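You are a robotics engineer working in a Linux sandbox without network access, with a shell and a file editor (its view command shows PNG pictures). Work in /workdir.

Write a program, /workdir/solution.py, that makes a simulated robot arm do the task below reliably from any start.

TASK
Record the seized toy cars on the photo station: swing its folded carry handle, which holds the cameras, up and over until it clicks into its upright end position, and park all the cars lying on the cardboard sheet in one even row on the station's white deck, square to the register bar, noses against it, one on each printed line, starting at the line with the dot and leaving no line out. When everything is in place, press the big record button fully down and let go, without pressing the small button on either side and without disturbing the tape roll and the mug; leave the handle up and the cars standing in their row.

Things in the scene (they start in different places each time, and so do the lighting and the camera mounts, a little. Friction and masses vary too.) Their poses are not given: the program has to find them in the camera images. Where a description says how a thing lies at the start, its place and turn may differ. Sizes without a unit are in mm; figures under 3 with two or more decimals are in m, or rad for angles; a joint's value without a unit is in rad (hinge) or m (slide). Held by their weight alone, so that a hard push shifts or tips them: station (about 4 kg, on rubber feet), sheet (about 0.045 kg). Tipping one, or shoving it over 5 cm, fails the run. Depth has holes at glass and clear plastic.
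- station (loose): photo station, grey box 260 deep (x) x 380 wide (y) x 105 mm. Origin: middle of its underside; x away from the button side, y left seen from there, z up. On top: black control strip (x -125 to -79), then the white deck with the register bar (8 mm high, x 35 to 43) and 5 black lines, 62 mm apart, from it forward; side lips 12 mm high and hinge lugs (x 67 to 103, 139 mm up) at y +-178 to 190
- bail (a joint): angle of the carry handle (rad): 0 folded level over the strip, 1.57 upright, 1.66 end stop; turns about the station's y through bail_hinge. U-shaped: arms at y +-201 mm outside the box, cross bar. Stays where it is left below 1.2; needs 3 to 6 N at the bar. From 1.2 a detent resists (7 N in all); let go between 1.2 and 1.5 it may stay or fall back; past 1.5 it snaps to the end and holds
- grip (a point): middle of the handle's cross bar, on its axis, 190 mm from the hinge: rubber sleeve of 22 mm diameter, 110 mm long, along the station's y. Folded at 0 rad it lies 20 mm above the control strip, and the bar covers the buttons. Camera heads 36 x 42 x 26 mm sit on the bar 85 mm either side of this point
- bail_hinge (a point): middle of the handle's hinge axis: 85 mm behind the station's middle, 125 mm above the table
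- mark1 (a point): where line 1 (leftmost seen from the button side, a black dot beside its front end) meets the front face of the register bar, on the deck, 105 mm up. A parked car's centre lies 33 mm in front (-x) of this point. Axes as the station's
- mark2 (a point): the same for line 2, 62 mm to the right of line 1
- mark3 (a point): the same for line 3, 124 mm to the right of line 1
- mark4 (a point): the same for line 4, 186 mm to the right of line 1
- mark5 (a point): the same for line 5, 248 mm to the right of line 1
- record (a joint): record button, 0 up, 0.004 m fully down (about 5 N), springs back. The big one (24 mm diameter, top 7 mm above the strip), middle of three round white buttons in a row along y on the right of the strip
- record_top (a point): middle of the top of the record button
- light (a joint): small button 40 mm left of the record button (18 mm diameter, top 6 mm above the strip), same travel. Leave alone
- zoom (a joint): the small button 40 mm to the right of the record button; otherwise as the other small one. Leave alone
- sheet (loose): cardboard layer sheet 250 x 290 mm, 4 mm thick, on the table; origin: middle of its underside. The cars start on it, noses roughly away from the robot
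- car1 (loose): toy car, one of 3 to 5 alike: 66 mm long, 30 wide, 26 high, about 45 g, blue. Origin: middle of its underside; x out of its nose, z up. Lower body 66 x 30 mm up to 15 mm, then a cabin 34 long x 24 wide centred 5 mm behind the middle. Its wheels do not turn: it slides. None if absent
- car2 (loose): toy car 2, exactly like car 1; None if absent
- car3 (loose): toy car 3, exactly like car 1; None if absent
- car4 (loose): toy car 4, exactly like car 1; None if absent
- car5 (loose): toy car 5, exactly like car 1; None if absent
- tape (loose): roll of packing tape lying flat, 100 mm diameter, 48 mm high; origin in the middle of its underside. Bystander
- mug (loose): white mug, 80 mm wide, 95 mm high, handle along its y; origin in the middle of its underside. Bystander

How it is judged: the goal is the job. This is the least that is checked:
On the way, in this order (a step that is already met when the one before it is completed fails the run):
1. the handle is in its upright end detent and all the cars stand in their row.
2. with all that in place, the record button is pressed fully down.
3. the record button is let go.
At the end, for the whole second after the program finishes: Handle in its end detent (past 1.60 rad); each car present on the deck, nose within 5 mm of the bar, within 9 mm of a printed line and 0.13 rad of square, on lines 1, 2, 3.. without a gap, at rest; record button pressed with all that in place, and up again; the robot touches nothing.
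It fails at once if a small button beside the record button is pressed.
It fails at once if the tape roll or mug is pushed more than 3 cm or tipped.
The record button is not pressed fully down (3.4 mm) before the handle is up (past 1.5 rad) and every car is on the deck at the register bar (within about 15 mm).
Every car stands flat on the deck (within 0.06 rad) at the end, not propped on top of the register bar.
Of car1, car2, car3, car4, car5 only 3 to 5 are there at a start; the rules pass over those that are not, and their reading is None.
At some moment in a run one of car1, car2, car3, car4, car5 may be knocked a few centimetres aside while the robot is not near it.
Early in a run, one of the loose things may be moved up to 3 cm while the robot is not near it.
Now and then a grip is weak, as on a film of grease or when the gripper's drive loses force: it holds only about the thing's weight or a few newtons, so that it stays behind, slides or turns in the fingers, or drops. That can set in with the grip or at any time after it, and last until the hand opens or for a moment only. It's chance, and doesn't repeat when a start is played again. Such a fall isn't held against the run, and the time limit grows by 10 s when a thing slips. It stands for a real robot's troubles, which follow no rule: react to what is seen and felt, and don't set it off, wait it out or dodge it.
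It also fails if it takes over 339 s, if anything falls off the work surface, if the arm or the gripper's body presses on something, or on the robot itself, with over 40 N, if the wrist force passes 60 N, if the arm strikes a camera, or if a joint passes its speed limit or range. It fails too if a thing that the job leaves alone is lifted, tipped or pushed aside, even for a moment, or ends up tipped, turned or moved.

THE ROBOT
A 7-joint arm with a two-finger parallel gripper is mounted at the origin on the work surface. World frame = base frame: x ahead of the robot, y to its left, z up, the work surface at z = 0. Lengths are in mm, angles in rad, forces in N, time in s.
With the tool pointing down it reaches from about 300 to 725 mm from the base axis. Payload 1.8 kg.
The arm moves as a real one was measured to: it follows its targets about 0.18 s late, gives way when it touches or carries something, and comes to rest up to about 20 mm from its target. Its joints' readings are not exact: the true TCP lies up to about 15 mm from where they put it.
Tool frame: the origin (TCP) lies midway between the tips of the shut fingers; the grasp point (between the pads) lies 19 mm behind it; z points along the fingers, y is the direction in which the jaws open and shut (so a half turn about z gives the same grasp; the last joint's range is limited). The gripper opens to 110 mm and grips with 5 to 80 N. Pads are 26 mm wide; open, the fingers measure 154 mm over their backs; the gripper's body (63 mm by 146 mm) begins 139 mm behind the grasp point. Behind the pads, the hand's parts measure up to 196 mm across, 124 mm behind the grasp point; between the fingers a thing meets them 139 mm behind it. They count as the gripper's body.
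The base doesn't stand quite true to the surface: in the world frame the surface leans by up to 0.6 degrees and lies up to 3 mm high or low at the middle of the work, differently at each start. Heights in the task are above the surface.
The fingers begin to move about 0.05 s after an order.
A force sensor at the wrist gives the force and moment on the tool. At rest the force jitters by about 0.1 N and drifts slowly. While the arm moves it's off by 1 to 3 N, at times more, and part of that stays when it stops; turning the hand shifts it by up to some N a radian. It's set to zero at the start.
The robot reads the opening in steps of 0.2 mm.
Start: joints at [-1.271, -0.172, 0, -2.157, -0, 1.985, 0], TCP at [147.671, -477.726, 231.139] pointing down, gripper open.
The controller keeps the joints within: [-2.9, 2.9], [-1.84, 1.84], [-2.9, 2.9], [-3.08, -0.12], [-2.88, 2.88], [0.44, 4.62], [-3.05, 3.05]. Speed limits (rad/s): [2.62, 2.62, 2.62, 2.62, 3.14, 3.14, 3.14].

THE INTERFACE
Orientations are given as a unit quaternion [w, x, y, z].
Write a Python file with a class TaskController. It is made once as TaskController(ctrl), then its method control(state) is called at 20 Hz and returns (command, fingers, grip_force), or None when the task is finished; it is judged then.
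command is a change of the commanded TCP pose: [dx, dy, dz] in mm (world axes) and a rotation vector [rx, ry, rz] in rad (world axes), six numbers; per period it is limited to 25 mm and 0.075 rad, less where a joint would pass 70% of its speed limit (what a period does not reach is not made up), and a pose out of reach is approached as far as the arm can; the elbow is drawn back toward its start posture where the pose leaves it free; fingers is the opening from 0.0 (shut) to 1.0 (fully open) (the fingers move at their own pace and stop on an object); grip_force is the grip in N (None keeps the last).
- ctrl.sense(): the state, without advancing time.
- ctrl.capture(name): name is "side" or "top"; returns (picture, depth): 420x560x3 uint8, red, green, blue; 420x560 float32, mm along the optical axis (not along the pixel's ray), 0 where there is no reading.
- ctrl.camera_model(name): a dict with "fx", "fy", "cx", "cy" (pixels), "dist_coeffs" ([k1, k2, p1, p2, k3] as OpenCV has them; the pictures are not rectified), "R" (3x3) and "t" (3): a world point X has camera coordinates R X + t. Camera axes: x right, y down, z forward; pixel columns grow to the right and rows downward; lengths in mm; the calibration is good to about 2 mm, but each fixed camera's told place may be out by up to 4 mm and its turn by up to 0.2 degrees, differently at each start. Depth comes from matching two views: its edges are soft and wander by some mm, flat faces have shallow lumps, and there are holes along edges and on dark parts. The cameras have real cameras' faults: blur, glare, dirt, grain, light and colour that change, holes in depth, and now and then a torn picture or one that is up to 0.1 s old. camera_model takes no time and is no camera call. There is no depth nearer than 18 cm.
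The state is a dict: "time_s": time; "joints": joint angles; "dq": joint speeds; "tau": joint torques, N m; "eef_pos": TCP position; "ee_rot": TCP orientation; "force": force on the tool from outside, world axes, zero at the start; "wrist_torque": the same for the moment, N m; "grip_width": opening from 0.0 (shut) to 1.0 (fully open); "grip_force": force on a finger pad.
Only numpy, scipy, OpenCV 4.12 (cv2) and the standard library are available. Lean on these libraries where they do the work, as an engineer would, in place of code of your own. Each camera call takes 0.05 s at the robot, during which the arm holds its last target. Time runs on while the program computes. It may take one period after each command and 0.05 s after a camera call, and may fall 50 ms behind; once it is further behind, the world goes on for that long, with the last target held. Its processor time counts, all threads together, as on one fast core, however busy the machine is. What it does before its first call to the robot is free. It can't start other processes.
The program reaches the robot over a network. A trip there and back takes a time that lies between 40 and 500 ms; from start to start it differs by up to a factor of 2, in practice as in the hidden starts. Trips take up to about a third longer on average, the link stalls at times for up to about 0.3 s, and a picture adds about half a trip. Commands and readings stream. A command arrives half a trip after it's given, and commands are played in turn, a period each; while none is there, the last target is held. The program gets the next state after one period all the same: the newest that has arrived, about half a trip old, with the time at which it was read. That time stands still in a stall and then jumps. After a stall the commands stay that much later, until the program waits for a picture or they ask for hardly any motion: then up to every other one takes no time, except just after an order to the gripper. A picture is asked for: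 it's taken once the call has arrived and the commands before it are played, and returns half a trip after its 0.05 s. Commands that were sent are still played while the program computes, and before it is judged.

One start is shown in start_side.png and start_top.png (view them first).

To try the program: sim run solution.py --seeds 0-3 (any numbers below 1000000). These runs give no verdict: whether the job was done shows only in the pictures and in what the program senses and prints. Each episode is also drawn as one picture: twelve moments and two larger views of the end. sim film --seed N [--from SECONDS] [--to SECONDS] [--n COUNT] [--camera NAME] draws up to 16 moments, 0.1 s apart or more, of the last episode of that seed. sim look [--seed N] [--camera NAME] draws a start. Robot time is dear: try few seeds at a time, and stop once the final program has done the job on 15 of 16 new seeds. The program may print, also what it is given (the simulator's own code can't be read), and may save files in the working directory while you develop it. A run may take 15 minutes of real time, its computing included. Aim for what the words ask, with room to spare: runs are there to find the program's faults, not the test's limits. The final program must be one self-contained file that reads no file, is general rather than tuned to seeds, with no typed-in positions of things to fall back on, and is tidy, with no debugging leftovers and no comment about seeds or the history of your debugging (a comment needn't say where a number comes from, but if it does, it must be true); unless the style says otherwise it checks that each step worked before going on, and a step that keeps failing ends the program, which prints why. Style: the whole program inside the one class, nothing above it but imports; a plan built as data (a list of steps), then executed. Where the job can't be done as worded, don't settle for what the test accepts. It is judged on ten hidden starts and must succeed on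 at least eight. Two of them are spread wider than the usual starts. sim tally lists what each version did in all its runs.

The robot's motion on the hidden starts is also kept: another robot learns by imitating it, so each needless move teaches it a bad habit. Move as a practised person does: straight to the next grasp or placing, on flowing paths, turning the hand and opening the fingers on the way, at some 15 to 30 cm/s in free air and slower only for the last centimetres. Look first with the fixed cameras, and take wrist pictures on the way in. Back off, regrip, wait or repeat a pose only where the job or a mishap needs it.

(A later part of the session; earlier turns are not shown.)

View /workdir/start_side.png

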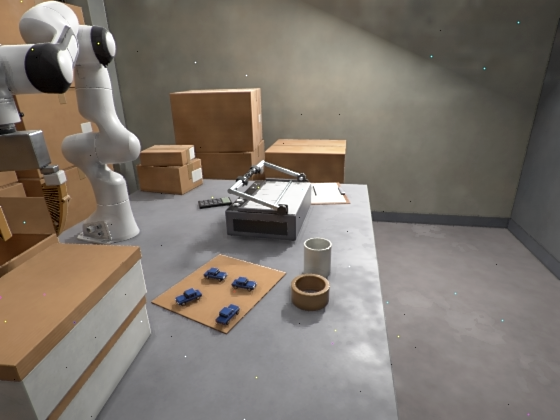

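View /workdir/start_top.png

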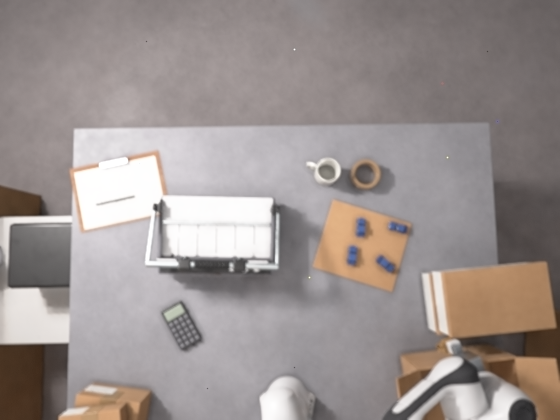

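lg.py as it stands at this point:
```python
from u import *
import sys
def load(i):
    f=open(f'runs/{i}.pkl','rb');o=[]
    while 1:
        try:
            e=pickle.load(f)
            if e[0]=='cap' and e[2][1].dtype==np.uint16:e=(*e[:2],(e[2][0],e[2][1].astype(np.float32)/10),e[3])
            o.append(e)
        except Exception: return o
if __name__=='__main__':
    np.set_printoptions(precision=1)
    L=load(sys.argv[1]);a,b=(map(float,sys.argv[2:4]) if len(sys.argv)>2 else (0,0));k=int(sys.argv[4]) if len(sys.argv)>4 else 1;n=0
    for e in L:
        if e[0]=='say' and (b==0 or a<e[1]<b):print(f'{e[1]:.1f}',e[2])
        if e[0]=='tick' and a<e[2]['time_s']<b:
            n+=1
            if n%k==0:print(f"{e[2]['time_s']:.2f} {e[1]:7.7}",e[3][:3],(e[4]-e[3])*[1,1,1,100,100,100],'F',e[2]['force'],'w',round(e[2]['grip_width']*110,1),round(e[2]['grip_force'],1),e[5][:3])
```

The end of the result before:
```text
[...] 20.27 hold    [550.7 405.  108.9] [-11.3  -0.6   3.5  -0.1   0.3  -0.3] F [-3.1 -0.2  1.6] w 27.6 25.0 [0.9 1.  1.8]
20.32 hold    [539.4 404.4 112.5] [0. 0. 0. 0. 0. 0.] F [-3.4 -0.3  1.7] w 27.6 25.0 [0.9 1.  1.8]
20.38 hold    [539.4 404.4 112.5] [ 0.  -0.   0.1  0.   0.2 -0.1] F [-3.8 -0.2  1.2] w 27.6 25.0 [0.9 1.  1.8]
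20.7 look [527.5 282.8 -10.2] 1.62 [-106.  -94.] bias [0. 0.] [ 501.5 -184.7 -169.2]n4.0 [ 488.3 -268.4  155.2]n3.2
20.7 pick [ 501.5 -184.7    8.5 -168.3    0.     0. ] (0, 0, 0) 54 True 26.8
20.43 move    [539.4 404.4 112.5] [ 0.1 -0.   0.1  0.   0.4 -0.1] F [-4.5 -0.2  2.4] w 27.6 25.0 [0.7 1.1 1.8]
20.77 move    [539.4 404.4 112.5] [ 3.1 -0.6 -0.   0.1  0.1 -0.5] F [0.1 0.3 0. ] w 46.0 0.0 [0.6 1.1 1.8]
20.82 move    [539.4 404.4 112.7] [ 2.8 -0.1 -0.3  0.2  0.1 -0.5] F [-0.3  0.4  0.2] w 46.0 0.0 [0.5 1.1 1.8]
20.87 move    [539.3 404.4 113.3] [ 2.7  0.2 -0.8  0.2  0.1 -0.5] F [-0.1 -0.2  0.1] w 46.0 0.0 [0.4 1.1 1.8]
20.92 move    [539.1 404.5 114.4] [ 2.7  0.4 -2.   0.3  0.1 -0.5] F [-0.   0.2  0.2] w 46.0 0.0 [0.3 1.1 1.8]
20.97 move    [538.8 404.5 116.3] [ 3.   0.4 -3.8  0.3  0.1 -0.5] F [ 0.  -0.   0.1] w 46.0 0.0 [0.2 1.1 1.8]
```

```bash
cd /workdir; cat > fitarm.py <<'E'
from lg import *
np.set_printoptions(precision=3)
W=np.array([1,1,1,300,300,300]);S=[];ids=sys.argv[1:]
for fi,f in enumerate(ids):
  L=[e for e in load(f) if e[0]=='tick'];Q=np.array([e[2]['joints'] for e in L]);T=np.array([e[2]['time_s'] for e in L])
  gf=[(round(e[2]['time_s'],1),round(e[2]['grip_force'],1)) for e in L if e[6]==0 and 15<e[2]['grip_width']*110<28.5 and e[2]['grip_force']<20];print(f,gf)
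  for i in range(30,len(T)-3):
    if np.abs(np.diff(T[i-14:i+3])-.05).max()>.015 or not(L[i][1]=='move') or np.linalg.norm(L[i][2]['force'])>2 or (L[i][6]==0 and L[i][2]['grip_width']<.2): continue
    v=(Q[i+1]-Q[i-1])/.1;a=(Q[i+1]+Q[i-1]-2*Q[i])/.0025
    p,R,J0=kin(Q[i]);dl=4
    if np.linalg.norm(J0[:3]@v)>130 or abs(v).max()>.5: continue
    e=np.r_[L[i-dl][7][0]-p,Ro.from_matrix(L[i-dl][7][1]@R.T).as_rotvec()]*W
    S.append((J0,R[:,2],v,a,e,fi))
J,Z,V,A,E,F=[np.array(x) for x in zip(*S)];print(len(J))
Kq=np.array([40,30,50,25,35,25,10.]);Kx=np.array([400]*3+[15]*3)
Jf=J.copy();Jf[:,:3]=(J[:,:3]-np.cross(J[:,3:],Z[:,:,None]*241.3,axis=1))/1000
Ki=np.linalg.inv(np.einsum('nij,i,nik->njk',Jf,Kx,Jf)+np.diag(Kq));JW=J*W[:,None];G=JW@Ki
JJ=np.einsum('nij,nik->njk',Jf[:,:3],Jf[:,:3]);JR=np.einsum('nij,nik->njk',Jf[:,3:],Jf[:,3:])
mv=lambda M,v:np.einsum('nij,nj->ni',M,v)[...,None]
def fit(Fe,sub=0):
    Fe=np.concatenate(Fe,2);Gs=G*(abs(V)<.012)[:,None];P=np.eye(6)-Gs@np.linalg.pinv(Gs)
    M=(P@Fe).reshape(-1,Fe.shape[2]);b=mv(P,E-sub).ravel();w=np.ones(len(b))
    for _ in range(8):c=np.linalg.solve((M.T*w)@M+np.eye(M.shape[1])*.01,(M.T*w)@b);w=1/(1+((M@c-b)/.5)**2)
    print('res',(M@c-b).std());return c
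dl=[mv(JW,V)*(F==k)[:,None,None] for k in range(len(ids))]+[mv(JW,A)]
Kd=np.array([4,6,5,5,3,2,1.])
c=fit([G*np.sign(V)[:,None],G,mv(G,Jf[:,2]),mv(G,V*Kd+37*mv(JJ,V)[...,0]+2*mv(JR,V)[...,0]),mv(G@JJ,A)]+dl);print(c[:7],c[7:14],c[14:])
c=fit([G*np.sign(V)[:,None],G[...,[1,3,5]],mv(G,Jf[:,2]),mv(G,V*Kd+37*mv(JJ,V)[...,0]+2*mv(JR,V)[...,0]),mv(G@JJ,A)]+dl);print(c[:7],c[7:10],c[10:])
E
python3 fitarm.py 26519 66484 35107 41325
```

```text
26519 [(44.6, 16.2), (44.6, 15.6), (44.7, 15.5), (44.7, 15.5), (44.8, 15.5), (44.8, 15.5), (44.9, 15.5), (44.9, 15.5), (45.0, 15.5), (45.0, 15.5), (45.1, 15.5), (45.1, 15.5), (45.2, 15.5), (45.2, 15.5), (45.3, 15.5), (45.3, 15.5), (45.4, 15.5), (45.4, 15.5), (45.5, 15.5), (45.5, 15.5), (45.6, 15.5), (45.6, 15.5), (45.7, 15.5), (45.7, 15.5), (45.8, 15.5), (45.8, 15.5), (45.9, 15.5), (45.9, 15.5), (46.0, 15.5), (46.0, 15.5), (46.1, 15.5), (46.1, 15.5), (46.2, 15.5), (46.2, 15.5), (46.3, 15.5), (46.3, 15.5), (46.4, 15.5), (46.4, 15.5), (46.5, 15.5), (46.5, 15.5), (46.6, 15.5), (46.6, 15.5), (46.7, 15.5), (46.7, 15.5), (46.8, 15.5), (46.8, 15.5), (46.9, 15.5), (46.9, 15.5), (47.0, 15.5), (47.0, 15.5), (47.1, 15.5), (47.1, 15.5), (47.2, 15.5), (47.2, 15.5), (47.3, 15.5), (47.3, 15.5), (47.4, 15.5), (47.4, 15.5), (47.5, 15.5), (47.5, 15.5), (47.6, 15.5), (47.6, 15.5), (47.7, 15.5), (47.7, 15.5), (47.8, 15.5), (47.8, 15.5), (47.9, 15.5), (47.9, 15.5)]
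66484 [(6.9, 8.5)]
35107 []
41325 [(6.9, 1.0)]
487
res 1.690587797838972
[0.88  1.381 0.523 0.966 0.837 0.57  0.519] [ 0.07   1.036  0.25  -1.067  0.125 -0.416  0.016] [4.827 0.485 3.47  0.118 0.083 0.096 0.084 0.008]
res 1.7102420948214931
[1.114 1.366 0.778 1.005 0.735 0.574 0.521] [ 0.785 -0.85  -0.363] [4.245 0.405 3.571 0.129 0.09  0.103 0.089 0.008]
```

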